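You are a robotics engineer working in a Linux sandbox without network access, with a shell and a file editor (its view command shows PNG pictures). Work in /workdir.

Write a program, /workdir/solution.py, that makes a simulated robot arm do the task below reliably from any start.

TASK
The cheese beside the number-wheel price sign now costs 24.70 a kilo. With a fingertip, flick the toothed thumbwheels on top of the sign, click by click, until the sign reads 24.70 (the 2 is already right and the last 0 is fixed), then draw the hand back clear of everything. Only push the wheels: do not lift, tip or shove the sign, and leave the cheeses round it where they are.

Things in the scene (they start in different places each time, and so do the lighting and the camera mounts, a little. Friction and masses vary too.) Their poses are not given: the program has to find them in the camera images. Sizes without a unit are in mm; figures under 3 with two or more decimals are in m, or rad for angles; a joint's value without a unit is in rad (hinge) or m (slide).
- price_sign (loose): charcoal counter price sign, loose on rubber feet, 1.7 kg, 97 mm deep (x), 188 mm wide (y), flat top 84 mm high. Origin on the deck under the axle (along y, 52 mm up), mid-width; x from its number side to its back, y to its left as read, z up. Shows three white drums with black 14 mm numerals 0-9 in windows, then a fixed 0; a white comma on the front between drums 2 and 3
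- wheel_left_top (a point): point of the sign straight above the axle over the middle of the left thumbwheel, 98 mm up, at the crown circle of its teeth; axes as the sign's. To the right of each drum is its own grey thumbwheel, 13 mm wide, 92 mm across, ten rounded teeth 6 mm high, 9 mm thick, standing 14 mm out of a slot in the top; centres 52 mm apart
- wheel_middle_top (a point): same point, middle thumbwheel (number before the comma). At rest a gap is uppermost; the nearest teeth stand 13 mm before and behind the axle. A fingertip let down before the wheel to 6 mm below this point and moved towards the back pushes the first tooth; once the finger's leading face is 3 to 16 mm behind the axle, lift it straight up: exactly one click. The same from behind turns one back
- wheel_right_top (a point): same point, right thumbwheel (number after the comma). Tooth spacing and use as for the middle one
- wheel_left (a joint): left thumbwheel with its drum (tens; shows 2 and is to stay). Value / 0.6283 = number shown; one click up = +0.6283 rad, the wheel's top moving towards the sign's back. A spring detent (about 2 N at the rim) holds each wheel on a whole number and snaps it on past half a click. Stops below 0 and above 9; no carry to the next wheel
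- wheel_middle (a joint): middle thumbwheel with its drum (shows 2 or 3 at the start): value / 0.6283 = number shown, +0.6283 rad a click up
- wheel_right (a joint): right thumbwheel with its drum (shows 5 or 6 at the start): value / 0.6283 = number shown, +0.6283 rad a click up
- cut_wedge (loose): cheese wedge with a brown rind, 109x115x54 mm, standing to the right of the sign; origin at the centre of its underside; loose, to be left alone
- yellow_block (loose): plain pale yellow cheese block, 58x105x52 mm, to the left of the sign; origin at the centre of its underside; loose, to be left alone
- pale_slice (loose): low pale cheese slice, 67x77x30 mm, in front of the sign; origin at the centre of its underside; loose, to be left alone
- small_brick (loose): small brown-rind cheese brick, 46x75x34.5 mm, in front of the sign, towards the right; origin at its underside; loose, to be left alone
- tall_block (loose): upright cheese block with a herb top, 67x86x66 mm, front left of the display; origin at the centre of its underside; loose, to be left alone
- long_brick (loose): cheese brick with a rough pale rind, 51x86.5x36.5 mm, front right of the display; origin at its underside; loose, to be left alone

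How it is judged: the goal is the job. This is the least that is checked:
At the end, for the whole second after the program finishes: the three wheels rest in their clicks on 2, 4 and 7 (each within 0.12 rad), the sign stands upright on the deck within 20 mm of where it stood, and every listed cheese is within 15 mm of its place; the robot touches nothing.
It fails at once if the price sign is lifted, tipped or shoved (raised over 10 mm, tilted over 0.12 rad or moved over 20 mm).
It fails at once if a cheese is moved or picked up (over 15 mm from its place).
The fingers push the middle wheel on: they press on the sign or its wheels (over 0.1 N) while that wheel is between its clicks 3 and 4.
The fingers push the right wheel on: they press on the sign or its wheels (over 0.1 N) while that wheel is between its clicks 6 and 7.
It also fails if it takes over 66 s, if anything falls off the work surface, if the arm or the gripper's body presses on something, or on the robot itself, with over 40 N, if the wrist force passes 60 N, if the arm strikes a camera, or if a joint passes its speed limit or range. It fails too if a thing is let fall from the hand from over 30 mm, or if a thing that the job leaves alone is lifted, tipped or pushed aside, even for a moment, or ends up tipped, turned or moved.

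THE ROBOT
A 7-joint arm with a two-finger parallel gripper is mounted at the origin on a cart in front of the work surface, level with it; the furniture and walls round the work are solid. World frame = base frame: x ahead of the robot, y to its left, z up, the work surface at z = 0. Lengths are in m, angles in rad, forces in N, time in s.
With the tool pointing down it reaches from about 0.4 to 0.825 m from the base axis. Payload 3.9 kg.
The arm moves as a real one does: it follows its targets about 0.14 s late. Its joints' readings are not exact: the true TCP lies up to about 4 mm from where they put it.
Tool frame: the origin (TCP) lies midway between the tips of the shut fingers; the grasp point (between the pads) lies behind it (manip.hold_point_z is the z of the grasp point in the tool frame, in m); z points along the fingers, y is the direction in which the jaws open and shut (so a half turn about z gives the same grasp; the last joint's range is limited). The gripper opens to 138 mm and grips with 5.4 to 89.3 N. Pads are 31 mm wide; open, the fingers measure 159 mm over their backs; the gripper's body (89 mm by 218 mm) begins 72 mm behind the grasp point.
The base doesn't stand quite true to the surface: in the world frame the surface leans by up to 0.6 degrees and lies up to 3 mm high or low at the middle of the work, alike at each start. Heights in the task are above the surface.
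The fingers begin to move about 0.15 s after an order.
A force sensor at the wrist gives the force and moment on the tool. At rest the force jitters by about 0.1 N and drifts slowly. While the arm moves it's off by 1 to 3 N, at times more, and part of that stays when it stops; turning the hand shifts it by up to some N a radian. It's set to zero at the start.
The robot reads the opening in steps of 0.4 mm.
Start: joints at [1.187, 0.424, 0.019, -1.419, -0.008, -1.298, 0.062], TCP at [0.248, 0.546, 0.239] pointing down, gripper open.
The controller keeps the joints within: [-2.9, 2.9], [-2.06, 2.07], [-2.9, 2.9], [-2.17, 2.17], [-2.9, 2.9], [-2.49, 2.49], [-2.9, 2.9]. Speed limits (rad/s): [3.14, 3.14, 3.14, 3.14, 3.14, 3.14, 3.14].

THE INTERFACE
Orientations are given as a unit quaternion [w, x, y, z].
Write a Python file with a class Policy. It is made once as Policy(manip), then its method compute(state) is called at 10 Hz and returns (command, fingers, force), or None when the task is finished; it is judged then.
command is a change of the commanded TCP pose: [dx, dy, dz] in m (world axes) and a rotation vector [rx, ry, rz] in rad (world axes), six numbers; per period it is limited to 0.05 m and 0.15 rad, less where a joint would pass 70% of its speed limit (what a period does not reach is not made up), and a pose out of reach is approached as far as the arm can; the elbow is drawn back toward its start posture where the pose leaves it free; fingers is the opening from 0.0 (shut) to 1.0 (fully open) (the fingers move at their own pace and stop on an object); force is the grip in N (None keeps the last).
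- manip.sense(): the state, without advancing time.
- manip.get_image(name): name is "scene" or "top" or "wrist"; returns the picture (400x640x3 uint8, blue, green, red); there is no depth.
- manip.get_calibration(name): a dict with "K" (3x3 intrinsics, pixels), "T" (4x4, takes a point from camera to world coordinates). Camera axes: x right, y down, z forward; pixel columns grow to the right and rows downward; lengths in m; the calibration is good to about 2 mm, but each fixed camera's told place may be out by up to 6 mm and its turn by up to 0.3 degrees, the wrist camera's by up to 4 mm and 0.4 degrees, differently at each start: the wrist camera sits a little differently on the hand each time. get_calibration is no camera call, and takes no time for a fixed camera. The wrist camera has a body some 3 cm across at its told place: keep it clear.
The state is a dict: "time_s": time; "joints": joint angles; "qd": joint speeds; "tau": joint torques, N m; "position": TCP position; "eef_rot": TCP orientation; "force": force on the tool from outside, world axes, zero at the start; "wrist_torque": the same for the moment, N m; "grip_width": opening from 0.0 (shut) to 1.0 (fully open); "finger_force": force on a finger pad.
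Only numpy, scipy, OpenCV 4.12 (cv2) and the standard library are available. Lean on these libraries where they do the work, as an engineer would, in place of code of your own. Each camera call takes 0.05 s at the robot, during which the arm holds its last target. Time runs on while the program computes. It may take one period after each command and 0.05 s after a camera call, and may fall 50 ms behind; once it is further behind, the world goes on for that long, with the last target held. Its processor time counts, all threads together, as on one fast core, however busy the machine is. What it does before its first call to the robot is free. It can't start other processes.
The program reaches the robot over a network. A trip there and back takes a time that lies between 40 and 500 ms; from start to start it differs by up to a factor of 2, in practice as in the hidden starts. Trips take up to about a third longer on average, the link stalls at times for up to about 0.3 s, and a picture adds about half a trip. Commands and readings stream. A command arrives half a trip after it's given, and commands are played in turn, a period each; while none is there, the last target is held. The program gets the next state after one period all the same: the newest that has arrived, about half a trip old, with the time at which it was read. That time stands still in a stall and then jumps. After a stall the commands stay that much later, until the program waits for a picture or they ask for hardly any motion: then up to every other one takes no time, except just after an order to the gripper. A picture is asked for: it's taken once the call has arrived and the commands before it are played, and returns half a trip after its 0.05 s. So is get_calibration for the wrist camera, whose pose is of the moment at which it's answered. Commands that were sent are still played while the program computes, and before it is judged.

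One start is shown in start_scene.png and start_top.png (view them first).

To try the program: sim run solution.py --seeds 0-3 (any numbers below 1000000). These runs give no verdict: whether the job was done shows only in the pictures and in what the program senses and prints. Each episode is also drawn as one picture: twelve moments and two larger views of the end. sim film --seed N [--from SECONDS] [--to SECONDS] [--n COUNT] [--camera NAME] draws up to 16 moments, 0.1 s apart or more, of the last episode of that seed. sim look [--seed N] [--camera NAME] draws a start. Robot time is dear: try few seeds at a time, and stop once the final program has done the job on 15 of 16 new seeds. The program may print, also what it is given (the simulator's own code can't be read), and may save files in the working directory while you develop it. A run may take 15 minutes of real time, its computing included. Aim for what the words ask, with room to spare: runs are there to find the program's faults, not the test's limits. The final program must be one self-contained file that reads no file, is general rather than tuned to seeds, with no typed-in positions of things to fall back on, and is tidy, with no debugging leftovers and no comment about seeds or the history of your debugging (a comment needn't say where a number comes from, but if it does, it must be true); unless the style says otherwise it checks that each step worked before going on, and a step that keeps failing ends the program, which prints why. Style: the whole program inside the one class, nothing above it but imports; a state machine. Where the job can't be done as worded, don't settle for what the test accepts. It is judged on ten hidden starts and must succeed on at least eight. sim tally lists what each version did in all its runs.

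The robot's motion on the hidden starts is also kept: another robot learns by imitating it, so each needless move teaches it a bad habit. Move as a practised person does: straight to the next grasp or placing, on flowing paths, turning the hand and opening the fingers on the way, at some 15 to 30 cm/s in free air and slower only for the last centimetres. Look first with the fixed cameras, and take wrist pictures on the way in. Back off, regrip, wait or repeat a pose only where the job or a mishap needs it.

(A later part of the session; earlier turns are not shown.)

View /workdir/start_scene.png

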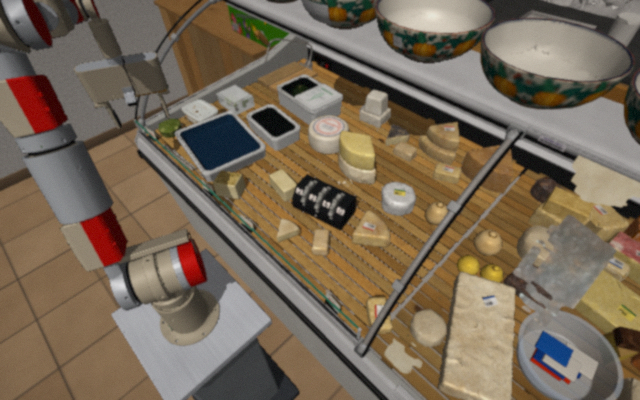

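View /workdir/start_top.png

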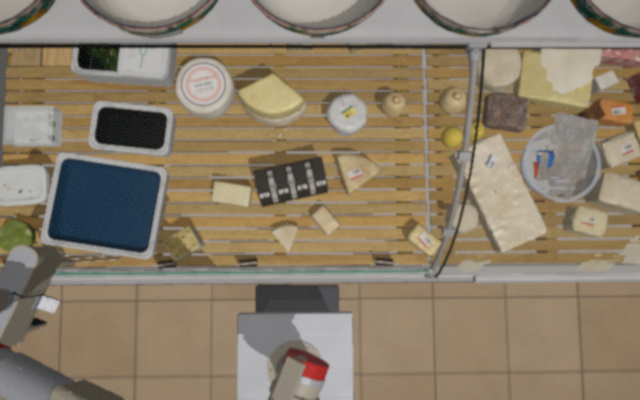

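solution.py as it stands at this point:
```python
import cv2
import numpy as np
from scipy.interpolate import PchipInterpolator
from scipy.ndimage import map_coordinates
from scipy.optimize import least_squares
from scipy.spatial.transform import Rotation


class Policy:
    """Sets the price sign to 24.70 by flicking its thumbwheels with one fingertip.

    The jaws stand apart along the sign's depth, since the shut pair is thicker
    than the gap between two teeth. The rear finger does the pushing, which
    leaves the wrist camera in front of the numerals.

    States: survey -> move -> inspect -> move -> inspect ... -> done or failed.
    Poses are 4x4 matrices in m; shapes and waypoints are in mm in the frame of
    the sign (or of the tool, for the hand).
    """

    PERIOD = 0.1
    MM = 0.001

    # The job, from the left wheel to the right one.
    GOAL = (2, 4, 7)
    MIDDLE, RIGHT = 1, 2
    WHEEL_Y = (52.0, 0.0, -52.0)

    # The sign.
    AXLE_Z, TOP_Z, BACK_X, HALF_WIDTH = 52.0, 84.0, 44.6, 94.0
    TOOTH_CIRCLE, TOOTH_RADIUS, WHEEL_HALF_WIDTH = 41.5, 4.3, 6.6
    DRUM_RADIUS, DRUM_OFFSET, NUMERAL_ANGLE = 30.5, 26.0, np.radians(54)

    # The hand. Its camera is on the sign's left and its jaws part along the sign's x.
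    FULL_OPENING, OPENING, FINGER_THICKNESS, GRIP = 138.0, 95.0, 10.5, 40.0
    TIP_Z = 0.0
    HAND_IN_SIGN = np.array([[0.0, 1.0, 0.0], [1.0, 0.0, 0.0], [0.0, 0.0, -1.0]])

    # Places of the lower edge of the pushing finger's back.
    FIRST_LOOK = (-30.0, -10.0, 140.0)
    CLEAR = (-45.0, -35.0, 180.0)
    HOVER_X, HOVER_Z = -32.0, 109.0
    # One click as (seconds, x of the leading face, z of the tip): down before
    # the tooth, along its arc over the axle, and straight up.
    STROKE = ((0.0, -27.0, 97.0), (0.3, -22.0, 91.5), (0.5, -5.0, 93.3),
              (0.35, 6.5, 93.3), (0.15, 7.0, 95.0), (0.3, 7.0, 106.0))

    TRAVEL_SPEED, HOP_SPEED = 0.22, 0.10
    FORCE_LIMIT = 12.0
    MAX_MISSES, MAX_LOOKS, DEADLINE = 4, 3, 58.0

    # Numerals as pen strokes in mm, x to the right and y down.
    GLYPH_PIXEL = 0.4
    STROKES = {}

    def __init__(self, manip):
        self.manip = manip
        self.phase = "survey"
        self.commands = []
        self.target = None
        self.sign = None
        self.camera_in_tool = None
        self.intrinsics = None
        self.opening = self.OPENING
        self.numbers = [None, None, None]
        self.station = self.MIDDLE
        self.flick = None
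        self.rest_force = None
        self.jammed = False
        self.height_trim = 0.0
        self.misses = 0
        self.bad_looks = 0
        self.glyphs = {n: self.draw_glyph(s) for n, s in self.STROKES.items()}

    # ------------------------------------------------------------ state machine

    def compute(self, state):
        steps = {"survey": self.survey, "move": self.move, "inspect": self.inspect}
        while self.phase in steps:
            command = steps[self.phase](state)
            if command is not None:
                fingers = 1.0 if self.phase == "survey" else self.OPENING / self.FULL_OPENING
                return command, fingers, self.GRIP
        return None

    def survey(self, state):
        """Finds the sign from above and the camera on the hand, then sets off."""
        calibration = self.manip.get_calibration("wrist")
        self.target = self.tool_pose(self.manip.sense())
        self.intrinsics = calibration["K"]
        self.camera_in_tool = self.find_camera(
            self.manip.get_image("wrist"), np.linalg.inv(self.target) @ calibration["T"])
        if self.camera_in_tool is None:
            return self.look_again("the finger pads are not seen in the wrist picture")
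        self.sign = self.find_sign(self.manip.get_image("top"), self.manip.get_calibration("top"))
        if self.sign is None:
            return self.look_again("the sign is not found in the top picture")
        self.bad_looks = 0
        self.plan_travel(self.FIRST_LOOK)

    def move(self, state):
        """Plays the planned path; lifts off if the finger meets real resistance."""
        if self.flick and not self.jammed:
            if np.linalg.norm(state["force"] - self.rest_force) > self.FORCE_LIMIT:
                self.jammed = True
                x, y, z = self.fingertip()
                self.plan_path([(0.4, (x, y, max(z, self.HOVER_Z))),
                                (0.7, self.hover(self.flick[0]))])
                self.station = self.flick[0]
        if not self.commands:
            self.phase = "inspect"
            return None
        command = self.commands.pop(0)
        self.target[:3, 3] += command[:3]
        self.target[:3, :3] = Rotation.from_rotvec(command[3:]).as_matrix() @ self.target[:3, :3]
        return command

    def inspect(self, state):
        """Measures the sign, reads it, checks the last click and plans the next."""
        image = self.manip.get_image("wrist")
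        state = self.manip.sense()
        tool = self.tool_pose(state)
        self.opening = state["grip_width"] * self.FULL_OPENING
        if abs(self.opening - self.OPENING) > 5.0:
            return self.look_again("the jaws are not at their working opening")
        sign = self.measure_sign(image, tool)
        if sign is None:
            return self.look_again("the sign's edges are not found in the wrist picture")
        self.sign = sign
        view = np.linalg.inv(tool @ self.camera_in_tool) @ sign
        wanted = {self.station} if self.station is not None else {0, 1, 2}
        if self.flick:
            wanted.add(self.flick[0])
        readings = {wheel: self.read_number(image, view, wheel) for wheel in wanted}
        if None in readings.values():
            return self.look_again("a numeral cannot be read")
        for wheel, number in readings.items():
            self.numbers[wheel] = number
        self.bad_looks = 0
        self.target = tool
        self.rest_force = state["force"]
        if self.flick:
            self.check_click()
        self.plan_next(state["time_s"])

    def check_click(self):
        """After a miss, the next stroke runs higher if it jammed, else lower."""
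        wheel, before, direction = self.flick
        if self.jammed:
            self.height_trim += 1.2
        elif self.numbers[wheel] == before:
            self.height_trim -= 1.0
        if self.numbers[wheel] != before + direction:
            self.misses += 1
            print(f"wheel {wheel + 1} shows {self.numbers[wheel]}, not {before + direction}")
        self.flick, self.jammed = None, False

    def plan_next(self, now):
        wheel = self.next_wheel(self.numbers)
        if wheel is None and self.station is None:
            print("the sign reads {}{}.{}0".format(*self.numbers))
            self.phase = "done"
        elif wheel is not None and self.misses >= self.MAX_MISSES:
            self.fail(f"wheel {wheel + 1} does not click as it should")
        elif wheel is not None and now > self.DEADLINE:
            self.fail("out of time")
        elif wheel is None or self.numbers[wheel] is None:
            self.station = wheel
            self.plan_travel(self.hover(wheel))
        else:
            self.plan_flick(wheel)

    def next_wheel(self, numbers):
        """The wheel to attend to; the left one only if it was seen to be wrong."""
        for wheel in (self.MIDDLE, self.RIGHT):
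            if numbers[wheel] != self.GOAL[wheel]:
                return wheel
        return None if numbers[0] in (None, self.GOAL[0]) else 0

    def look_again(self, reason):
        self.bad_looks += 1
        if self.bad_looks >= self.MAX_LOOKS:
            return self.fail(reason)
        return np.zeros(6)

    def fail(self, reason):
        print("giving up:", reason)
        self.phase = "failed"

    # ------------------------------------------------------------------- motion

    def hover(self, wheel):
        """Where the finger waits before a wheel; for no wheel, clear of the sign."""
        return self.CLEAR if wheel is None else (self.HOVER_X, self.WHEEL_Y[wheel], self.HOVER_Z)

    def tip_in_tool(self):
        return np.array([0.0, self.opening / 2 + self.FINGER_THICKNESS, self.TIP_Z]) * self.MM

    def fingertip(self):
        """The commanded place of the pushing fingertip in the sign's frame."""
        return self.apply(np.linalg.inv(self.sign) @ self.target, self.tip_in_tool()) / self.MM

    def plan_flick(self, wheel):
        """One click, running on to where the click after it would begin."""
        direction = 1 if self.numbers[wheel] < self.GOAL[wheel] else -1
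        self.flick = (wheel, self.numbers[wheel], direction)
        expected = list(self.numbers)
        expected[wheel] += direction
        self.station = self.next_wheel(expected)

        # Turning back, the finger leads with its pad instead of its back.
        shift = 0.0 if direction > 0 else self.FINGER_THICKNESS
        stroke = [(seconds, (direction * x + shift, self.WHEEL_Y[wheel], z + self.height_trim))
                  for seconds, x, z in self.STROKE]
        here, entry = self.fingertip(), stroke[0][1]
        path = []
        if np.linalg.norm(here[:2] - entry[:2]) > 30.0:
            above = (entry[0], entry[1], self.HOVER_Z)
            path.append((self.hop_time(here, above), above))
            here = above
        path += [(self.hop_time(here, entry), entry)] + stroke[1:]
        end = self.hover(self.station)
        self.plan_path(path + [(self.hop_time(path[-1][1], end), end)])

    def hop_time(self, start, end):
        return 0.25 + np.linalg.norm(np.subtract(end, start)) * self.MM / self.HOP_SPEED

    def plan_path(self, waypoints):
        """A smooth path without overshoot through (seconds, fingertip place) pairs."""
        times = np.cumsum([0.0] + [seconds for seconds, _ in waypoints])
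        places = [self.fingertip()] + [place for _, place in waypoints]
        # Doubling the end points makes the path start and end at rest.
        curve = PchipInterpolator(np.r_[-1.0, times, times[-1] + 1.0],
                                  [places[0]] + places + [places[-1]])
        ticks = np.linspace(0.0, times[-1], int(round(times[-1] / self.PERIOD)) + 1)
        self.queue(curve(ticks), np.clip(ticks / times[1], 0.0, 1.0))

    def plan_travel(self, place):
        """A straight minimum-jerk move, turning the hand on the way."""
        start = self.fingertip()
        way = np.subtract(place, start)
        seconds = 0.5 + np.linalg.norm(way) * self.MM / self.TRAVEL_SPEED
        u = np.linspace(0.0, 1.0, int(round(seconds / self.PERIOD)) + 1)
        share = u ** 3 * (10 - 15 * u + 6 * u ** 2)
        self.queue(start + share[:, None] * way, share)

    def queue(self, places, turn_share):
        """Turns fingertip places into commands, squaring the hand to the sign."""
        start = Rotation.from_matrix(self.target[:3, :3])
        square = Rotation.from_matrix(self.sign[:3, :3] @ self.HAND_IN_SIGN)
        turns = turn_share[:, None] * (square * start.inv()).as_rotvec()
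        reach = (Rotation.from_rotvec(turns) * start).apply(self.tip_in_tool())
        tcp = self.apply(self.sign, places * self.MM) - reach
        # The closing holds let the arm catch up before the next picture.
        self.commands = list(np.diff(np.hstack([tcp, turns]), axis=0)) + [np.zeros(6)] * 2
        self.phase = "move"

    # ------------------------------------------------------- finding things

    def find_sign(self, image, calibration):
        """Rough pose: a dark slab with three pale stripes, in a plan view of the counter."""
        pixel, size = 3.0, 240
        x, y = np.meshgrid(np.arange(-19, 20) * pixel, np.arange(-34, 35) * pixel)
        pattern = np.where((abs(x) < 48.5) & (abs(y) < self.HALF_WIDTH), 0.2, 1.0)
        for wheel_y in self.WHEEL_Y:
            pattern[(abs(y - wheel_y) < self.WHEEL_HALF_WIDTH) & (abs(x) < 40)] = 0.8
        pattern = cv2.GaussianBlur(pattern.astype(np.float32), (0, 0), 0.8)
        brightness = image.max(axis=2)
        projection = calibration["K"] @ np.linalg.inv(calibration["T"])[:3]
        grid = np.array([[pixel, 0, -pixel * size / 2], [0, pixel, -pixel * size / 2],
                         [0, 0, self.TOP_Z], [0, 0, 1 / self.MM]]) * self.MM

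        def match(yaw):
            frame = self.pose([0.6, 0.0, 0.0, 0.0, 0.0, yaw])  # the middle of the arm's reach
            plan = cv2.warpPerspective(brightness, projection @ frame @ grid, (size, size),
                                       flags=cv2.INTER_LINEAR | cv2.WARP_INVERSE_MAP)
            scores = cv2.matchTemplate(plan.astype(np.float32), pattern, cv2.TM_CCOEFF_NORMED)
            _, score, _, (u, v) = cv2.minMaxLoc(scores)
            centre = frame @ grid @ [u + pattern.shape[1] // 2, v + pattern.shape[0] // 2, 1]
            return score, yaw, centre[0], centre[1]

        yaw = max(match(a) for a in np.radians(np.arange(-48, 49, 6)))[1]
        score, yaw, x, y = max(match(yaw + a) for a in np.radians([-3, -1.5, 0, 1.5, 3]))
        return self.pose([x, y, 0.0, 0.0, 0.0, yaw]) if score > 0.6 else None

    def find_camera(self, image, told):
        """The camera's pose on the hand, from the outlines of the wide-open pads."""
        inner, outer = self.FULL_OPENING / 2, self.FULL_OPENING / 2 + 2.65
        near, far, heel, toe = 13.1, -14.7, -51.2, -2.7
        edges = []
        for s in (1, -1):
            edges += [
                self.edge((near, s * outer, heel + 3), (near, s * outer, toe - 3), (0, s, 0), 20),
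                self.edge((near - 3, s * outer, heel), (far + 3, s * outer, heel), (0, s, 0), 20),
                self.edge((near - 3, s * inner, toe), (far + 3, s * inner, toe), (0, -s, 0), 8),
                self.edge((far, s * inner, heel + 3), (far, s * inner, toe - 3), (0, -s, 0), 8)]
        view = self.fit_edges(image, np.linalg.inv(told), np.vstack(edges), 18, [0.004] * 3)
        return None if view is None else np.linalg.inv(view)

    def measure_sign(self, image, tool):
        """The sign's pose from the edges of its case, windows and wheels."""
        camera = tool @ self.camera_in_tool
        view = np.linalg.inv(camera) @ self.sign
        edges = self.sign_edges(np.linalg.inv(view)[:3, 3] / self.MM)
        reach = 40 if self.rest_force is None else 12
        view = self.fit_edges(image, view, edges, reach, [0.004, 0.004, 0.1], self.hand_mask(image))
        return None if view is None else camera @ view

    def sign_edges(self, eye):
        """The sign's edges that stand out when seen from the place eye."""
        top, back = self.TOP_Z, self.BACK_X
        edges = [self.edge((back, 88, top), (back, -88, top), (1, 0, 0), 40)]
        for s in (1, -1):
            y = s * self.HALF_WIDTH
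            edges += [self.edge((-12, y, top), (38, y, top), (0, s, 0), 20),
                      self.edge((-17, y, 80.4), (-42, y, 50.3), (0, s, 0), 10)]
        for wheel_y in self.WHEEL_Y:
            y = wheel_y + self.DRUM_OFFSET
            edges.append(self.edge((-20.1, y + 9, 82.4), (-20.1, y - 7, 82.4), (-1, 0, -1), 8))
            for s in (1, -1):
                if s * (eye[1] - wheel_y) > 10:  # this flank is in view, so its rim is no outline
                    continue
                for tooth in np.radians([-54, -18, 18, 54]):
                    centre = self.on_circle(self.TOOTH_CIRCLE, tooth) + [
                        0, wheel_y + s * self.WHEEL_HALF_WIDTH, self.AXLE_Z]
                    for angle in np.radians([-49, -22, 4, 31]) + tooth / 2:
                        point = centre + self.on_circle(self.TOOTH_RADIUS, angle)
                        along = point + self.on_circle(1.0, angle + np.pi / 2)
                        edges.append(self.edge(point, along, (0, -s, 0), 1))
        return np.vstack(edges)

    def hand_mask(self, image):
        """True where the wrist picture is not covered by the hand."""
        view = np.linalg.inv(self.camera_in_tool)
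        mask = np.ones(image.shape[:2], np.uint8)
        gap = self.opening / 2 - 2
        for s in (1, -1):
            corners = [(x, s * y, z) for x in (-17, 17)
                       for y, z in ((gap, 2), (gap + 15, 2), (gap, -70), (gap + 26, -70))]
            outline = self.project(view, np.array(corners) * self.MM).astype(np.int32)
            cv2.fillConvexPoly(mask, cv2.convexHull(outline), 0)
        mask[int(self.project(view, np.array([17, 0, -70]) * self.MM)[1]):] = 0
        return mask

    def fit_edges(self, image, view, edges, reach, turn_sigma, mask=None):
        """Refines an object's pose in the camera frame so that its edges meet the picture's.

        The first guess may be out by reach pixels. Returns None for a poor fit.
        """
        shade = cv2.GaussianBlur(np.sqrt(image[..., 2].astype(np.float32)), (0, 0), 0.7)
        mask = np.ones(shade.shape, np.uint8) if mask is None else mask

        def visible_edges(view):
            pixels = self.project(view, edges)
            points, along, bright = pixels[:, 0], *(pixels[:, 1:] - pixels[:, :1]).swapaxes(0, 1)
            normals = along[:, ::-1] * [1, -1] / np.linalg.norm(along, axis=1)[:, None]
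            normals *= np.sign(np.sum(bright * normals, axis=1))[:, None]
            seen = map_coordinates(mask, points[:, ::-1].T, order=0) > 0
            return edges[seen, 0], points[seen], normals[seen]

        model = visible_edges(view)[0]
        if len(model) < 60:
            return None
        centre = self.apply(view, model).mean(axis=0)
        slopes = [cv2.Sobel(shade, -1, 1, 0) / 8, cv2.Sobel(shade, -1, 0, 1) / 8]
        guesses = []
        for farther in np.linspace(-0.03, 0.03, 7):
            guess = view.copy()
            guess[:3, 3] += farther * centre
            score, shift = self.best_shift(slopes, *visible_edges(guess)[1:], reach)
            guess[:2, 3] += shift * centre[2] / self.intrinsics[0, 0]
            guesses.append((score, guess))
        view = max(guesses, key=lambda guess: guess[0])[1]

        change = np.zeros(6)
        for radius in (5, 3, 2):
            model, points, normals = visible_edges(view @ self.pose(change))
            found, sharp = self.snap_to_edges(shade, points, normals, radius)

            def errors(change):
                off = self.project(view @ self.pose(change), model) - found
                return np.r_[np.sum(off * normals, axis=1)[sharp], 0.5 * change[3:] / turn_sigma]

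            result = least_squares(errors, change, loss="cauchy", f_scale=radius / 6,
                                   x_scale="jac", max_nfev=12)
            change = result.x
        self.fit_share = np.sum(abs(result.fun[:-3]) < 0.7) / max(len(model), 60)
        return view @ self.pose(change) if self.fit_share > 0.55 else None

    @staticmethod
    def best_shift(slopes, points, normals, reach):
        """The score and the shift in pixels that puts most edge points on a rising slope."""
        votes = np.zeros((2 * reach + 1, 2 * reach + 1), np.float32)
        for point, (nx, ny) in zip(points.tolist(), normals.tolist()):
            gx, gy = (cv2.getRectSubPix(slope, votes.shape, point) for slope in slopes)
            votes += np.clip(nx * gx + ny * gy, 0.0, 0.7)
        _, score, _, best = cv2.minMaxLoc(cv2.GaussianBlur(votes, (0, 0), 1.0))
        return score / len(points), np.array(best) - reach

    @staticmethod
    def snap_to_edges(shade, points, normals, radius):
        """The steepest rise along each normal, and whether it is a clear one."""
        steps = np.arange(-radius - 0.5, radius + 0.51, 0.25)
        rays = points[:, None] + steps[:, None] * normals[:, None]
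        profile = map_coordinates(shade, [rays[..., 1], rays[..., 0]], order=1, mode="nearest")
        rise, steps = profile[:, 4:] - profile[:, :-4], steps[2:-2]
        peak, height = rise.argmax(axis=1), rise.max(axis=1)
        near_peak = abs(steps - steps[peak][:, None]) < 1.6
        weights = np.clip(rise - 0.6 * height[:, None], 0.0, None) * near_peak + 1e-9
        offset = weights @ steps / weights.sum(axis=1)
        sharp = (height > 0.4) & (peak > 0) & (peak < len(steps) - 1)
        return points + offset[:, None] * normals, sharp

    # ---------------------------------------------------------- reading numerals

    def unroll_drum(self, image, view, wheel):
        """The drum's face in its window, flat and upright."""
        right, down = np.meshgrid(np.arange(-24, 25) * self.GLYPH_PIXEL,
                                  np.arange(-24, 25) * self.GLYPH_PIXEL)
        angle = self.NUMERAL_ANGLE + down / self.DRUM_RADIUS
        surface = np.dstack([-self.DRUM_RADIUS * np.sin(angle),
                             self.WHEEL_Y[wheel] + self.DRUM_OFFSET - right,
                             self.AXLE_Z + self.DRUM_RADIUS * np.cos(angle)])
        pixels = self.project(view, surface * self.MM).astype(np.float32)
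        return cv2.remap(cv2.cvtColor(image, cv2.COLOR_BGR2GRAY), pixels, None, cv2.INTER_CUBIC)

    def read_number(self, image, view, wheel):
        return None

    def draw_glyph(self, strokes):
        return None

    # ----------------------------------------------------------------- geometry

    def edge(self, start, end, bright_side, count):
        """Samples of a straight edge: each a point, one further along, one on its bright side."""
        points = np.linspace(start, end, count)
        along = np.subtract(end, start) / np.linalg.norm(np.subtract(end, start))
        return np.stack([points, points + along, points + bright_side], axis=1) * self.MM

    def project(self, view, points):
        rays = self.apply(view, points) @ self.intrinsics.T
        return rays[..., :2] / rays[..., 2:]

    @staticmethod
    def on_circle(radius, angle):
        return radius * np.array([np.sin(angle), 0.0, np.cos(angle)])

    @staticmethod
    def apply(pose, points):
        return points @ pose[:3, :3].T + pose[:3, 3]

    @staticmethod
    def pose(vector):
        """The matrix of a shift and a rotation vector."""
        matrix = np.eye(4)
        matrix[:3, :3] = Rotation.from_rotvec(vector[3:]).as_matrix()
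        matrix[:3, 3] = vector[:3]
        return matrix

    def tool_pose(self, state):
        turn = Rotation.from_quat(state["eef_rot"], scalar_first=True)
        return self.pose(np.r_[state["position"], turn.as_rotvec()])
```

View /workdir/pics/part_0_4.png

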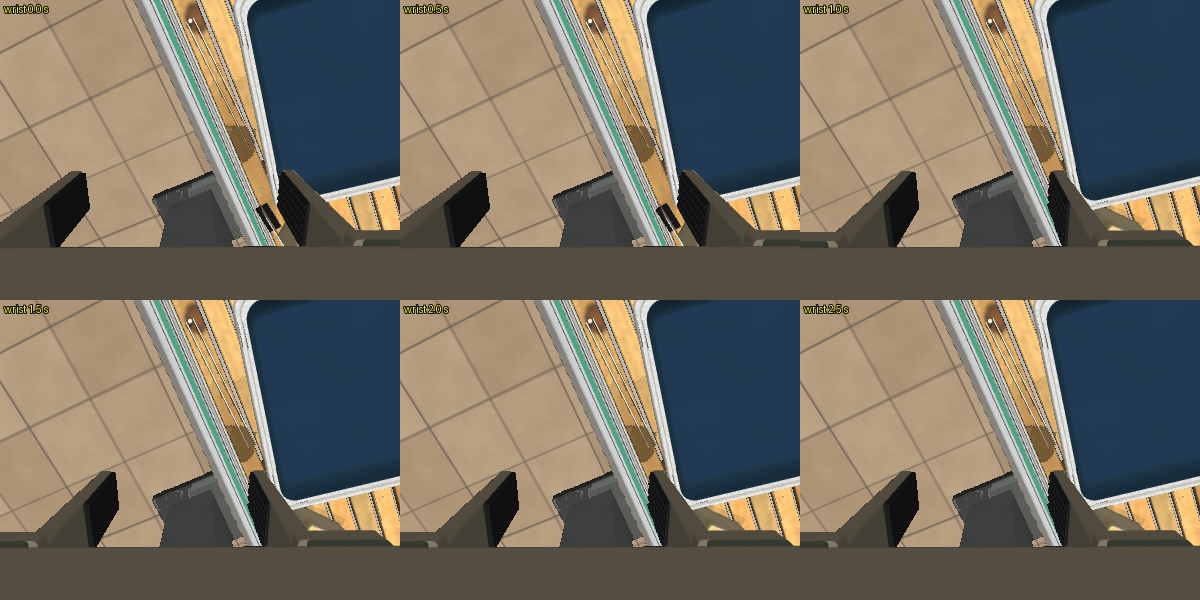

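```bash
cd /workdir; sed -i 's/near, far, heel, toe = 13.1, -14.7/near, far, heel, toe = 14.6, -13.2/; s/TIP_Z = 0.0/TIP_Z = 0.2/' solution.py
cat > dev_blind.py <<'E'
class Policy(Logged):
    TAG='b'
    seq=[(1,5),(1,1),(2,9),(2,7)]
    true=[2,3,6]
    def read_number(s,im,view,w):
        return s.flick[1]+s.flick[2] if s.flick and s.flick[0]==w else s.true[w]
    def check_click(s):
        s.true[s.flick[0]]+=s.flick[2]; super().check_click()
    def plan_next(s,now):
        while s.seq and s.true[s.seq[0][0]]==s.seq[0][1]: s.seq.pop(0)
        s.GOAL=list(s.true); s.numbers=list(s.true)
        if s.seq:
            w,g=s.seq[0]; s.GOAL[w]=g
            s.next_wheel=lambda n:w
            s.plan_flick(w)
        else:
            s.next_wheel=lambda n:None
            super().plan_next(now)
E
cat solution.py dev_base.py dev_blind.py > run.py; sim run run.py --seeds 0
cat > lb.py <<'E'
import pickle,glob,numpy as np,cv2
from solution import Policy
np.set_printoptions(suppress=True,precision=1,linewidth=170)
log,pics,C,K=pickle.load(open(sorted(glob.glob('d/b*.pkl'))[-1],'rb'))
P=Policy(None);P.intrinsics=K
for l in log[38:110]: print('%.2f'%l[0]['time_s'],l[2],l[1],l[0]['force'],l[3])
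o=[np.vstack([P.unroll_drum(im,np.linalg.inv(tool@C)@r,w) for w in range(3)]) for im,tool,_,r,st,_ in pics]
cv2.imwrite('v0.png',cv2.resize(np.hstack(o),None,fx=3,fy=3,interpolation=cv2.INTER_CUBIC))
cv2.imwrite('v1.png',np.vstack([np.hstack([pics[i][0] for i in r]) for r in ((0,1),(-2,-1))]))
E
python3 lb.py
```

View /workdir/v0.png

View /workdir/v1.png

```text
seed 0: ran (48.03 s)
  peaks (forces smoothed over 0.04 s; joint_speed as a share of its limit): {'wrist_N': 6.13, 'joint_speed': 0.3}
  printed:
    cam [-1.68 -1.81 -0.1 ] [ 0.02 -0.08  0.26] 0.88
    t 4.5 sign [514.74 -74.23  93.55] [ -0.59  -0.06 -14.05] share 0.93 track [ 6.73 -3.83  5.94] qd 0.019 q4 -1.93
    t 8.0 sign [514.3  -72.98  93.39] [ -0.58  -0.1  -14.05] share 0.97 track [0.11 2.89 0.44] qd 0.005 q4 -1.99
    t 11.1 sign [513.6  -75.95  93.5 ] [ -0.58  -0.14 -14.41] share 0.94 track [-0.09 -2.08  0.05] qd 0.023 q4 -2.00
    t 15.0 sign [513.83 -74.34  93.33] [ -0.58  -0.16 -14.24] share 0.97 track [ 0.36  1.96 -0.  ] qd 0.014 q4 -2.01
    t 19.0 sign [513.96 -73.51  93.36] [ -0.53  -0.12 -14.11] share 0.94 track [-0.2  -1.98  0.03] qd 0.003 q4 -2.02
    t 23.0 sign [514.33 -72.36  93.67] [ -0.49  -0.19 -14.01] share 0.94 track [-0.46  0.1   0.14] qd 0.017 q4 -2.02
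    t 27.2 sign [513.25 -72.68  93.08] [ -0.52  -0.18 -14.05] share 0.96 track [ 0.43 -0.24 -0.14] qd 0.003 q4 -2.02
    t 31.2 sign [513.13 -74.12  93.66] [ -0.53   0.14 -14.19] share 0.90 track [ 0.09 -0.84  0.1 ] qd 0.008 q4 -2.03
    t 34.3 sign [513.6  -74.09  93.87] [ -0.49   0.14 -14.16] share 0.92 track [-0.34  0.13  0.06] qd 0.014 q4 -2.03
    t 37.4 sign [514.1  -74.05  93.66] [ -0.54   0.16 -14.17] share 0.92 track [-0.03 -0.23 -0.17] qd 0.005 q4 -2.03
    t 41.4 sign [513.96 -73.82  93.52] [ -0.54   0.17 -14.17] share 0.92 track [ 0.25 -0.23  0.03] qd 0.004 q4 -2.03
    t 45.4 sign [513.9  -73.78  93.66] [ -0.52   0.2  -14.15] share 0.90 track [-0.02  0.03 -0.  ] qd 0.005 q4 -2.03
    t 46.6 sign [514.72 -71.95  94.46] [ -0.56  -0.39 -13.98] share 0.90 track [-0.97  2.32 -1.02] qd 0.027 q4 -1.96
    the sign reads 21.70
seed 0 drawn, picture: /workdir/pics/film_9_0.png
1 run
4.77 [-27.8  -4.7 121. ] [-27.2 -10.6 144.9] [ 0.4 -0.5 -0.5] (1, 3, 1)
4.88 [-27.6  -2.7 112.1] [-24.4  -9.2 144.1] [ 0.7 -0.6 -0.2] (1, 3, 1)
4.97 [-27.4  -1.1 104.2] [-22.1  -7.2 138.7] [ 1.4 -0.6 -0.1] (1, 3, 1)
5.07 [-27.1  -0.1  98.6] [-23.6  -5.9 130.4] [ 1.2 -0.5 -0.9] (1, 3, 1)
5.17 [-26.6  -0.   95.6] [-26.7  -4.7 119.7] [ 0.6 -1.  -0.7] (1, 3, 1)
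5.25 [-25.1  -0.   93.2] [-27.5  -3.7 112.8] [ 0.5 -1.  -0.3] (1, 3, 1)
5.36 [-23.   -0.   91.7] [-27.1  -2.  105. ] [ 0.8  0.1 -0.2] (1, 3, 1)
5.47 [-20.7  -0.   91.6] [-26.9  -1.   99.2] [ 0.8 -0.  -0.4] (1, 3, 1)
5.58 [-17.7  -0.   91.9] [-26.1  -0.8  96. ] [ 0.7 -0.  -0.4] (1, 3, 1)
5.67 [-14.2  -0.   92.4] [-24.9  -0.8  93.5] [ 1.4 -0.1 -0.1] (1, 3, 1)
5.78 [-10.4  -0.   92.9] [-24.9  -1.3  91.2] [ 1.  -0.2 -0.2] (1, 3, 1)
5.88 [-6.7 -0.  93.2] [-24.8  -1.9  89.5] [-0.6 -0.1 -0.6] (1, 3, 1)
5.97 [-3.2 -0.  93.3] [-19.9  -1.3  90.7] [ 1.4 -0.1  0.4] (1, 3, 1)
6.07 [ 0.9 -0.  93.3] [-17.1  -1.1  91.3] [-2.3  1.   1.3] (1, 3, 1)
6.17 [ 4.6 -0.  93.3] [-12.   -0.7  92.6] [-1.6 -0.6  2.6] (1, 3, 1)
6.28 [ 6.5 -0.  93.3] [-6.4 -0.5 93.5] [ 0.  -0.1  0.3] (1, 3, 1)
6.38 [ 6.9 -0.  94.2] [-2.5 -0.2 93.6] [ 1.1  0.2 -0.6] (1, 3, 1)
6.47 [ 7.  -0.  96.2] [ 4.3  0.  94.3] [ 2.4 -0.3 -0.6] (1, 3, 1)
6.58 [  7.   -0.  100.6] [ 5.7 -0.3 93.8] [ 0.5 -0.1 -0.6] (1, 3, 1)
6.67 [  7.   -0.  104.8] [ 6.9 -0.4 93.9] [ 1.2 -0.1 -0.6] (1, 3, 1)
6.77 [  6.5  -0.  106.4] [ 7.2 -0.4 94.3] [ 0.9 -0.1 -0.6] (1, 3, 1)
6.86 [  2.   -0.  107.2] [ 6.7 -0.6 94.6] [ 0.8 -0.  -0.6] (1, 3, 1)
6.97 [ -5.6  -0.  107.8] [ 6.3 -0.7 97.7] [ 0.6 -0.1 -0.7] (1, 3, 1)
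7.08 [-14.5  -0.  108.3] [  6.8  -0.6 102.7] [ 1.  -0.1 -0. ] (1, 3, 1)
7.17 [-23.1  -0.  108.7] [  6.5  -0.4 106.1] [ 0.6  0.1 -0.7] (1, 3, 1)
7.26 [-29.5   0.  108.9] [  7.    0.1 109.8] [ 5.  -0.5 -1.5] (1, 3, 1)
7.37 [-32.  -0. 109.] [ -3.1  -1.  110. ] [ 1.2 -0.1 -0.5] (1, 3, 1)
7.47 [-32.  -0. 109.] [-13.5  -0.8 110. ] [ 1.   0.1 -0.4] (1, 3, 1)
7.58 [-32.  -0. 109.] [-22.6  -0.1 109.9] [ 1.2  0.2 -0.9] (1, 3, 1)
7.67 [-31.3   1.8 108. ] [-29.3  -0.7 109.7] [-0.2 -0.  -0.8] (1, 4, 1)
8.07 [-30.    1.  104.1] [-31.7   1.6 109.6] [ 1.   0.2 -0.4] (1, 4, 1)
8.17 [-28.3   0.3  99.7] [-31.5   0.6 109.6] [ 0.9 -0.  -0.3] (1, 4, 1)
8.28 [-26.8  -0.   96.6] [-30.9  -0.6 109.5] [ 1.   0.  -0.3] (1, 4, 1)
8.36 [-25.3  -0.   94.1] [-29.6  -1.9 109.3] [ 0.6 -0.6  0.3] (1, 4, 1)
8.47 [-23.6  -0.   92.1] [-27.8  -4.  105.4] [ 0.7 -0.4 -0.1] (1, 4, 1)
8.57 [-21.5  -0.   91.5] [-26.6  -5.3 100.9] [ 1.  -0.3 -0.9] (1, 4, 1)
8.68 [-18.7  -0.   91.8] [-25.3  -6.   97.5] [ 1.  -0.5 -0.5] (1, 4, 1)
8.77 [-15.2  -0.   92.3] [-24.6  -6.   94.5] [ 1.3 -0.2 -0.5] (1, 4, 1)
8.88 [-11.4  -0.   92.8] [-24.3  -5.6  91.5] [ 0.9 -0.  -0.7] (1, 4, 1)
8.97 [-7.6 -0.  93.2] [-24.7  -5.7  89.3] [-0.5 -0.5 -0.4] (1, 4, 1)
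9.06 [-4.1 -0.  93.3] [-20.8  -5.1  89.8] [ 0.5 -0.4 -0.5] (1, 4, 1)
9.18 [ 0.  -0.  93.3] [-16.5  -4.5  90.9] [-1.3  0.6  0.8] (1, 4, 1)
9.28 [ 3.9 -0.  93.3] [-12.7  -4.3  91.8] [-2.1 -0.1  2.4] (1, 4, 1)
9.38 [ 6.3 -0.  93.3] [-6.6 -4.  92.9] [ 0.3 -0.1  0.3] (1, 4, 1)
9.45 [ 6.9 -0.  93.9] [-3.3 -3.9 93.2] [ 0.7 -0.2 -0.2] (1, 4, 1)
9.57 [ 7.  -0.  95.7] [ 4.5 -3.3 93.9] [ 3.4 -0.4 -1.1] (1, 4, 1)
9.66 [ 7.  -0.  99.9] [ 5.9 -3.5 93.5] [ 0.8 -0.5 -0.4] (1, 4, 1)
9.77 [  7.   -0.  104.4] [ 6.9 -3.7 93.2] [ 0.8 -0.1 -0.4] (1, 4, 1)
9.88 [  6.7  -0.  106.3] [ 7.6 -3.9 93.9] [ 0.9 -0.2 -0.2] (1, 4, 1)
9.96 [  2.5  -0.  107.1] [ 7.2 -3.9 94.4] [ 0.6 -0.3 -0.5] (1, 4, 1)
10.07 [ -5.   -0.  107.8] [ 6.8 -4.  96.9] [ 0.8  0.1 -1.1] (1, 4, 1)
10.15 [-14.1  -0.  108.3] [  7.3  -3.9 100.9] [ 1.3  0.3 -0.5] (1, 4, 1)
10.27 [-22.8  -0.  108.7] [  7.3  -3.7 105. ] [ 0.5 -0.2 -1. ] (1, 4, 1)
10.37 [-29.4  -0.  108.9] [  7.4  -3.7 109.5] [ 3.7 -0.8  0. ] (1, 4, 1)
10.47 [-32.  -0. 109.] [ -2.3  -5.6 109.5] [ 1.5  0.3 -0.7] (1, 4, 1)
10.57 [-32.  -0. 109.] [-13.2  -4.4 109.4] [ 1.  -0.3 -0.2] (1, 4, 1)
10.68 [-32.  -0. 109.] [-22.6  -2.3 109.3] [ 1.1 -0.3  0.2] (1, 4, 1)
10.78 [-29.6   0.6 109. ] [-29.9   2.6 109. ] [-0.1 -0.4 -0.3] (1, 5, -1)
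11.15 [-23.7   0.5 109. ] [-31.6  -0.4 108.9] [ 0.8 -0.2 -0.7] (1, 5, -1)
11.24 [-15.1   0.4 109. ] [-31.6  -0.7 108.9] [ 0.9 -0.  -0.7] (1, 5, -1)
11.35 [ -4.7   0.3 109. ] [-31.5  -1.3 108.9] [ 0.7  0.  -0.6] (1, 5, -1)
11.44 [  6.3   0.3 109. ] [-31.2  -2.5 108.8] [-0.8 -0.4 -0.8] (1, 5, -1)
11.55 [ 17.    0.2 109. ] [-23.5  -2.6 109.6] [ 0.6  0.1 -0.4] (1, 5, -1)
11.65 [ 26.4   0.1 109. ] [-13.4  -2.6 109.8] [ 1.  -0.4  0.1] (1, 5, -1)
11.73 [ 33.5   0.  109. ] [ -4.4  -2.3 109.5] [ 1.4 -0.6 -0.2] (1, 5, -1)
11.85 [ 37.2   0.  109. ] [  8.5  -2.  109.2] [ 0.6 -0.5 -0.1] (1, 5, -1)
11.95 [ 37.5  -0.  108.3] [ 18.9  -1.9 108.9] [ 1.8 -0.4 -0.7] (1, 5, -1)
12.03 [ 37.5  -0.  105. ] [ 26.8  -1.9 108.9] [ 0.9 -0.6 -0.9] (1, 5, -1)
12.15 [ 37.5   0.  100.7] [ 36.2  -2.1 109.1] [ 2.5 -0.4 -0.5] (1, 5, -1)
12.25 [37.5  0.  97.1] [ 38.2  -3.5 108.7] [ 0.9  0.3 -0.3] (1, 5, -1)
12.34 [36.8  0.  94.7] [ 38.4  -5.  107.3] [ 0.8  0.3 -0.2] (1, 5, -1)
12.45 [34.9  0.  92.5] [ 38.1  -3.9 104.9] [0.4 0.4 0. ] (1, 5, -1)
```

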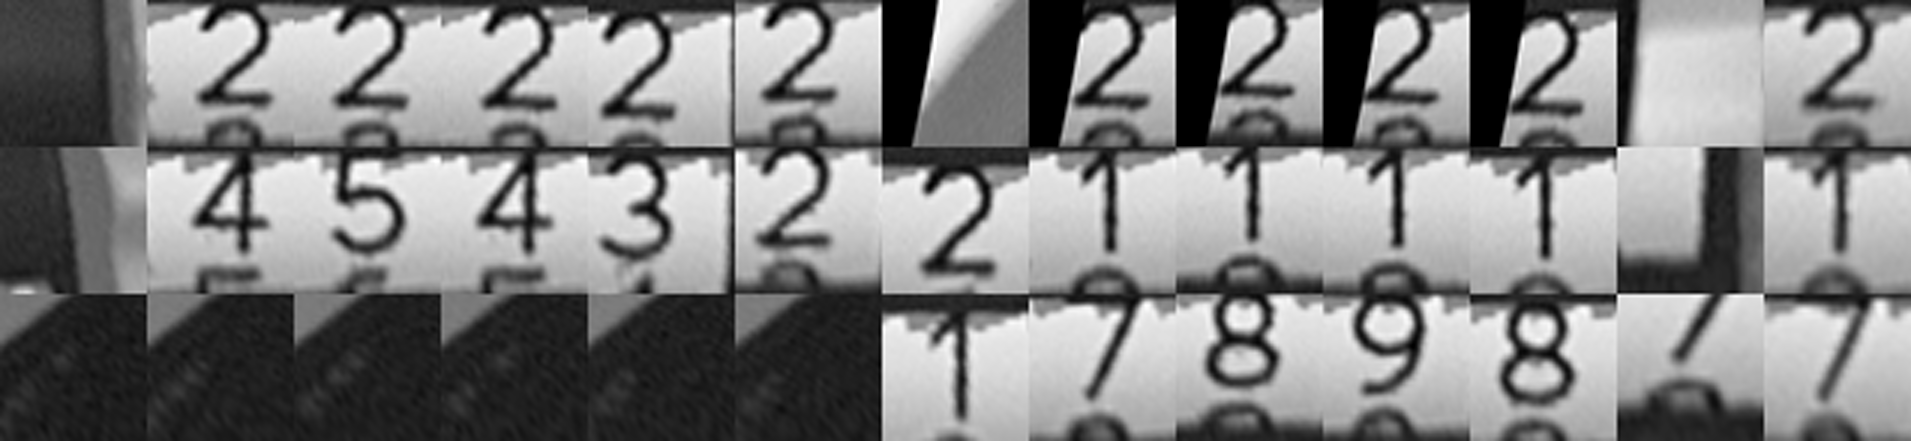

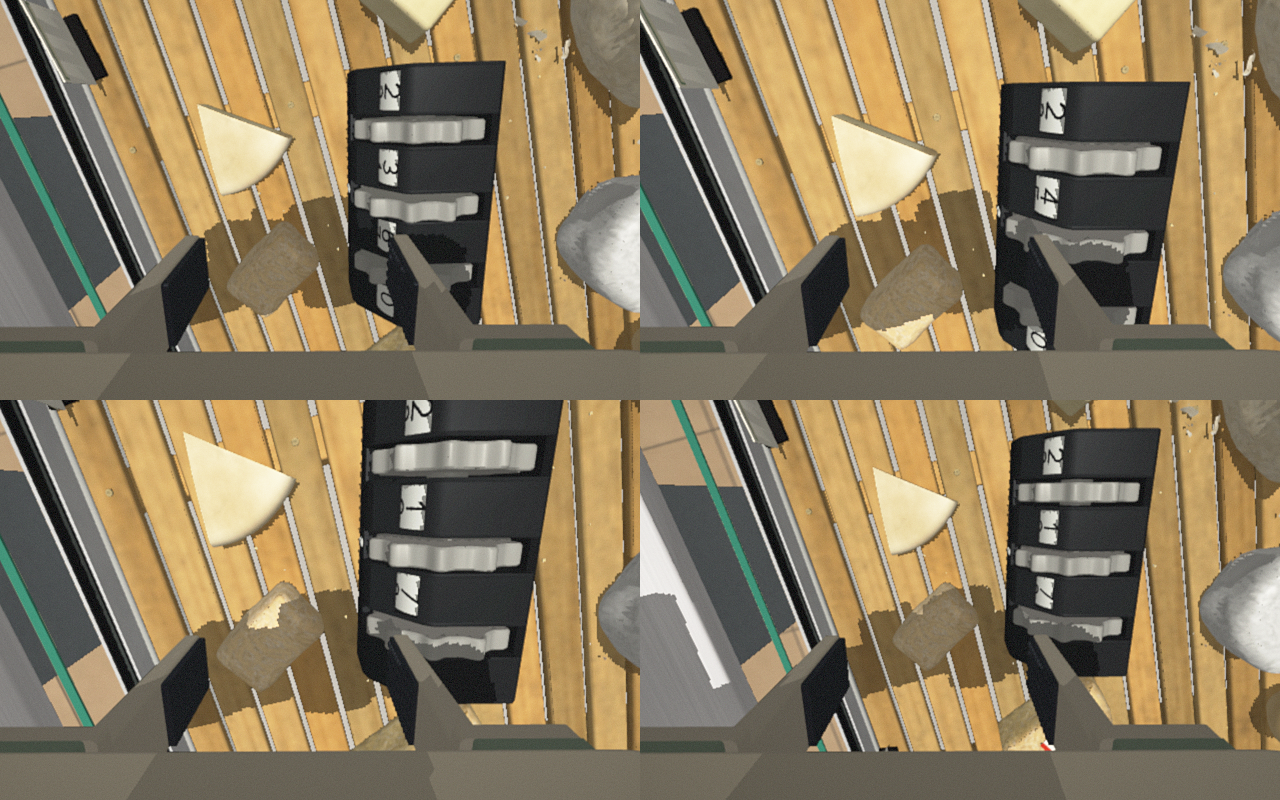

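```bash
cd /workdir; cat > lb.py <<'E'
import pickle,glob,numpy as np,cv2
from solution import Policy
log,pics,C,K=pickle.load(open(sorted(glob.glob('d/b*.pkl'))[-1],'rb'))
P=Policy(None);P.intrinsics=K;P.GLYPH_PIXEL=.5;P.WHEEL_Y=(52,0,-52,-104)
sel=[(11,3),(8,1),(5,1),(4,1),(1,1),(2,1),(6,2),(7,2),(8,2),(9,2)]
def tile(i,w):
    im,_,_,r,st,_=pics[i];u=P.unroll_drum(im,np.linalg.inv(P.tool_pose(st)@C)@r,w)
    u=cv2.cvtColor(cv2.resize(u,None,fx=8,fy=8,interpolation=cv2.INTER_CUBIC),cv2.COLOR_GRAY2BGR)
    for k in range(-12,13,2):
        c=196+k*16;col=(0,0,255) if k==0 else (255,180,0)
        o=u.copy();cv2.line(o,(c,0),(c,400),col);cv2.line(o,(0,c),(400,c),col);u=cv2.addWeighted(u,.6,o,.4,0)
    return u
t=[tile(*s) for s in [(1,3)]+sel[1:]]
cv2.imwrite('v0.png',np.vstack([np.hstack(t[:5]),np.hstack(t[5:])]))
E
python3 lb.py
```

View /workdir/v0.png

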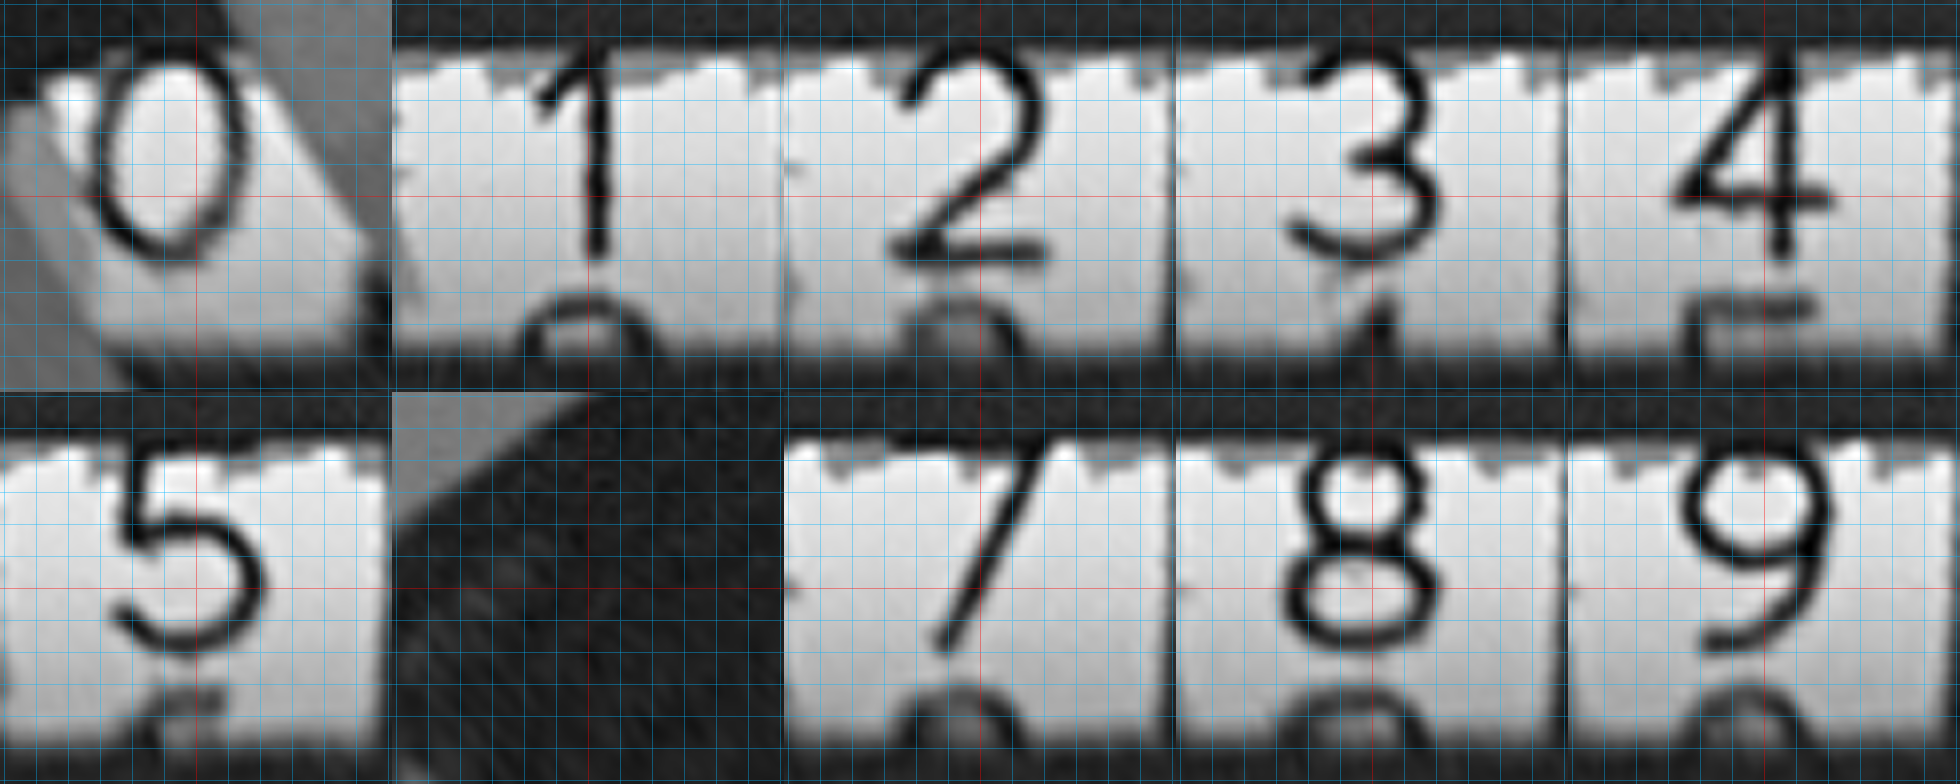

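```bash
cd /workdir; python3 - <<'E'
s=open('solution.py').read()
s=s.replace("30.5, 26.0, np.radians(54)","30.5, 26.6, np.radians(48.5)")
s=s.replace('''    # Numerals as pen strokes in mm, x to the right and y down.
    GLYPH_PIXEL = 0.4
    STROKES = {}
''','''    # The numerals 0 to 9, each one pen line: x, y, x, y ... in mm, y downward.
    GLYPH_PIXEL = 0.4
    PEN_LINES = (
        (0, -6.5, 3, -4.7, 4.3, 0, 3, 4.7, 0, 6.5, -3, 4.7, -4.3, 0, -3, -4.7, 0, -6.5),
        (-2.1, -2.9, 1.1, -6.5, 1.1, 6.6),
        (-3.9, -3, -2.8, -5.4, 0, -6.4, 2.8, -5.2, 3.9, -2.4, 2.8, 0.8, -0.6, 3.3, -4.1, 6.5,
         4.4, 6.5),
        (-3, -4.4, -0.2, -6.4, 2.7, -5.4, 3.5, -2.7, 2.3, -0.2, -0.3, 0.6, 3, 1.4, 4.2, 3.4,
         3, 5.9, 0, 6.7, -2.4, 6.2, -4.2, 5),
        (1.7, 6.6, 1.7, -6.5, -4.4, 3.1, 4.6, 3.1),
        (4, -6.4, -3, -6.4, -3.5, 0, -0.4, -1.2, 2.7, -0.3, 4.3, 2.7, 2.9, 5.6, 0, 6.7,
         -2.6, 6, -4.1, 4.4),
        (2.8, -6.4, -1, -5.5, -3.5, -2.5, -4.2, 2.5, -3, 5.3, 0, 6.5, 3, 5.3, 4.2, 2.5,
         3, -0.2, 0, -1.3, -3, -0.2, -4.2, 2.5),
        (-4.4, -6.4, 4.4, -6.4, -1.7, 6.5),
        (0, 0.3, -2.5, -0.8, -3.4, -3, -2.5, -5.4, 0, -6.4, 2.5, -5.4, 3.4, -3, 2.5, -0.8, 0, 0.3,
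         -3, 1.2, -4.1, 3.4, -3, 5.6, 0, 6.5, 3, 5.6, 4.1, 3.4, 3, 1.2, 0, 0.3),
        (-2.8, 6.4, 1, 5.5, 3.5, 2.5, 4.2, -2.5, 3, -5.3, 0, -6.5, -3, -5.3, -4.2, -2.5,
         -3, 0.2, 0, 1.3, 3, 0.2, 4.2, -2.5))
''')
s=s.replace("{n: self.draw_glyph(s) for n, s in self.STROKES.items()}","[self.draw_glyph(line) for line in self.PEN_LINES]")
s=s.replace('''    def read_number(self, image, view, wheel):
        return None

    def draw_glyph(self, strokes):
        return None
''','''    def read_number(self, image, view, wheel):
        """The numeral standing squarely in a window, or None if there is any doubt."""
        face = self.unroll_drum(image, view, wheel).astype(np.float32)
        # Ink is measured against the white round it, so that shadows drop out.
        paper = cv2.morphologyEx(face, cv2.MORPH_CLOSE, np.ones((7, 7), np.uint8))
        ink = ((paper - face) / (paper + 20.0))[8:47, 5:44]
        scores = [cv2.matchTemplate(ink, glyph, cv2.TM_CCOEFF_NORMED).max() for glyph in self.glyphs]
        second, best = np.argsort(scores)[-2:]
        self.scores = scores
        return int(best) if scores[best] > max(0.5, scores[second] + 0.05) else None

    def draw_glyph(self, line):
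        """A numeral's ink, without its very top, which the window's frame hides."""
        canvas = np.zeros((49 * 4, 49 * 4), np.uint8)
        points = np.reshape(line, (-1, 2)) / self.GLYPH_PIXEL * 4 + 97.5
        cv2.polylines(canvas, [np.round(points).astype(np.int32)], False, 255, 12)
        glyph = cv2.resize(canvas, (49, 49), interpolation=cv2.INTER_AREA).astype(np.float32)
        return cv2.GaussianBlur(glyph, (0, 0), 0.9)[12:43, 9:40]
''')
s=s.replace('''        self.target = tool
        self.rest_force''','''        self.track_target(tool)
        self.rest_force''')
s=s.replace('''    def check_click(self):''','''    def track_target(self, tool):
        """Averages the steady offset between the commanded and the measured pose into the target."""
        self.looks += 1
        turn = Rotation.from_matrix(self.target[:3, :3].T @ tool[:3, :3]).as_rotvec()
        shift = self.apply(np.linalg.inv(self.target), tool[:3, 3])
        self.target = self.target @ self.pose(np.r_[shift, turn] / self.looks)

    def check_click(self):''')
s=s.replace("        self.bad_looks = 0\n        self.glyphs","        self.looks = 0\n        self.bad_looks = 0\n        self.glyphs")
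s=s.replace("reach = 40 if self.rest_force is None else 12","reach = 12 if self.looks else 45")
s=s.replace("(0.3, -22.0, 91.5)","(0.3, -22.0, 92.0)")
open('solution.py','w').write(s)
E
cat > rd.py <<'E'
import pickle,glob,numpy as np,cv2,sys
from solution import Policy
P=Policy(None)
for f in sorted(glob.glob('d/[bt]*.pkl')):
    log,pics,C,K=pickle.load(open(f,'rb'));P.intrinsics=K
    for im,_,_,r,st,stn in pics:
        o=''
        for w in range(3):
            n=P.read_number(im,np.linalg.inv(P.tool_pose(st)@C)@r,w);a=np.argsort(P.scores)[::-1]
            o+='%4s (%d %.2f, %d %.2f) '%(n,a[0],P.scores[a[0]],a[1],P.scores[a[1]])
        print(f[2:4],stn,o)
E
python3 rd.py
```

```text
b1 1    2 (2 0.90, 3 0.53)    3 (3 0.93, 8 0.71)    6 (6 0.85, 5 0.71) 
b1 1    2 (2 0.93, 3 0.54)    4 (4 0.93, 1 0.64) None (2 0.18, 4 0.17) 
b1 1    2 (2 0.93, 3 0.52)    5 (5 0.97, 6 0.77) None (1 0.25, 4 0.20) 
b1 1    2 (2 0.93, 3 0.52)    4 (4 0.94, 1 0.63) None (6 0.26, 8 0.22) 
b1 1    2 (2 0.93, 3 0.53)    3 (3 0.96, 8 0.71) None (4 0.32, 2 0.27) 
b1 1    2 (2 0.93, 3 0.53)    2 (2 0.95, 3 0.57) None (3 0.31, 1 0.25) 
b1 1    2 (2 0.92, 3 0.53)    1 (1 0.96, 4 0.66) None (7 0.19, 2 0.16) 
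b1 2    2 (2 0.92, 3 0.55)    1 (1 0.94, 4 0.68)    7 (7 0.98, 9 0.45) 
b1 2    2 (2 0.90, 3 0.55)    1 (1 0.94, 4 0.68)    8 (8 0.94, 3 0.71) 
b1 2    2 (2 0.88, 3 0.55)    1 (1 0.94, 4 0.67)    9 (9 0.97, 0 0.54) 
b1 2    2 (2 0.88, 3 0.56)    1 (1 0.93, 4 0.67)    8 (8 0.93, 3 0.70) 
b1 2    2 (2 0.89, 3 0.55)    1 (1 0.94, 4 0.68)    7 (7 0.98, 9 0.43) 
b1 None    2 (2 0.93, 3 0.55)    1 (1 0.93, 4 0.65)    7 (7 0.97, 9 0.46) 
t1 1    2 (2 0.90, 3 0.54)    3 (3 0.95, 8 0.71)    6 (6 0.90, 5 0.76) 
t1 1 None (3 0.56, 2 0.55)    3 (3 0.96, 8 0.72)    6 (6 0.91, 5 0.72) 
t1 1    2 (2 0.91, 3 0.53)    3 (3 0.96, 8 0.71) None (4 0.17, 7 0.11) 
t1 1    2 (2 0.89, 3 0.52)    3 (3 0.95, 8 0.70)    5 (5 0.90, 6 0.75) 
t1 1    2 (2 0.80, 3 0.55)    3 (3 0.97, 8 0.71)    5 (5 0.96, 6 0.81) 
t1 1    2 (2 0.94, 3 0.55)    3 (3 0.94, 8 0.71) None (2 0.37, 8 0.30)
```

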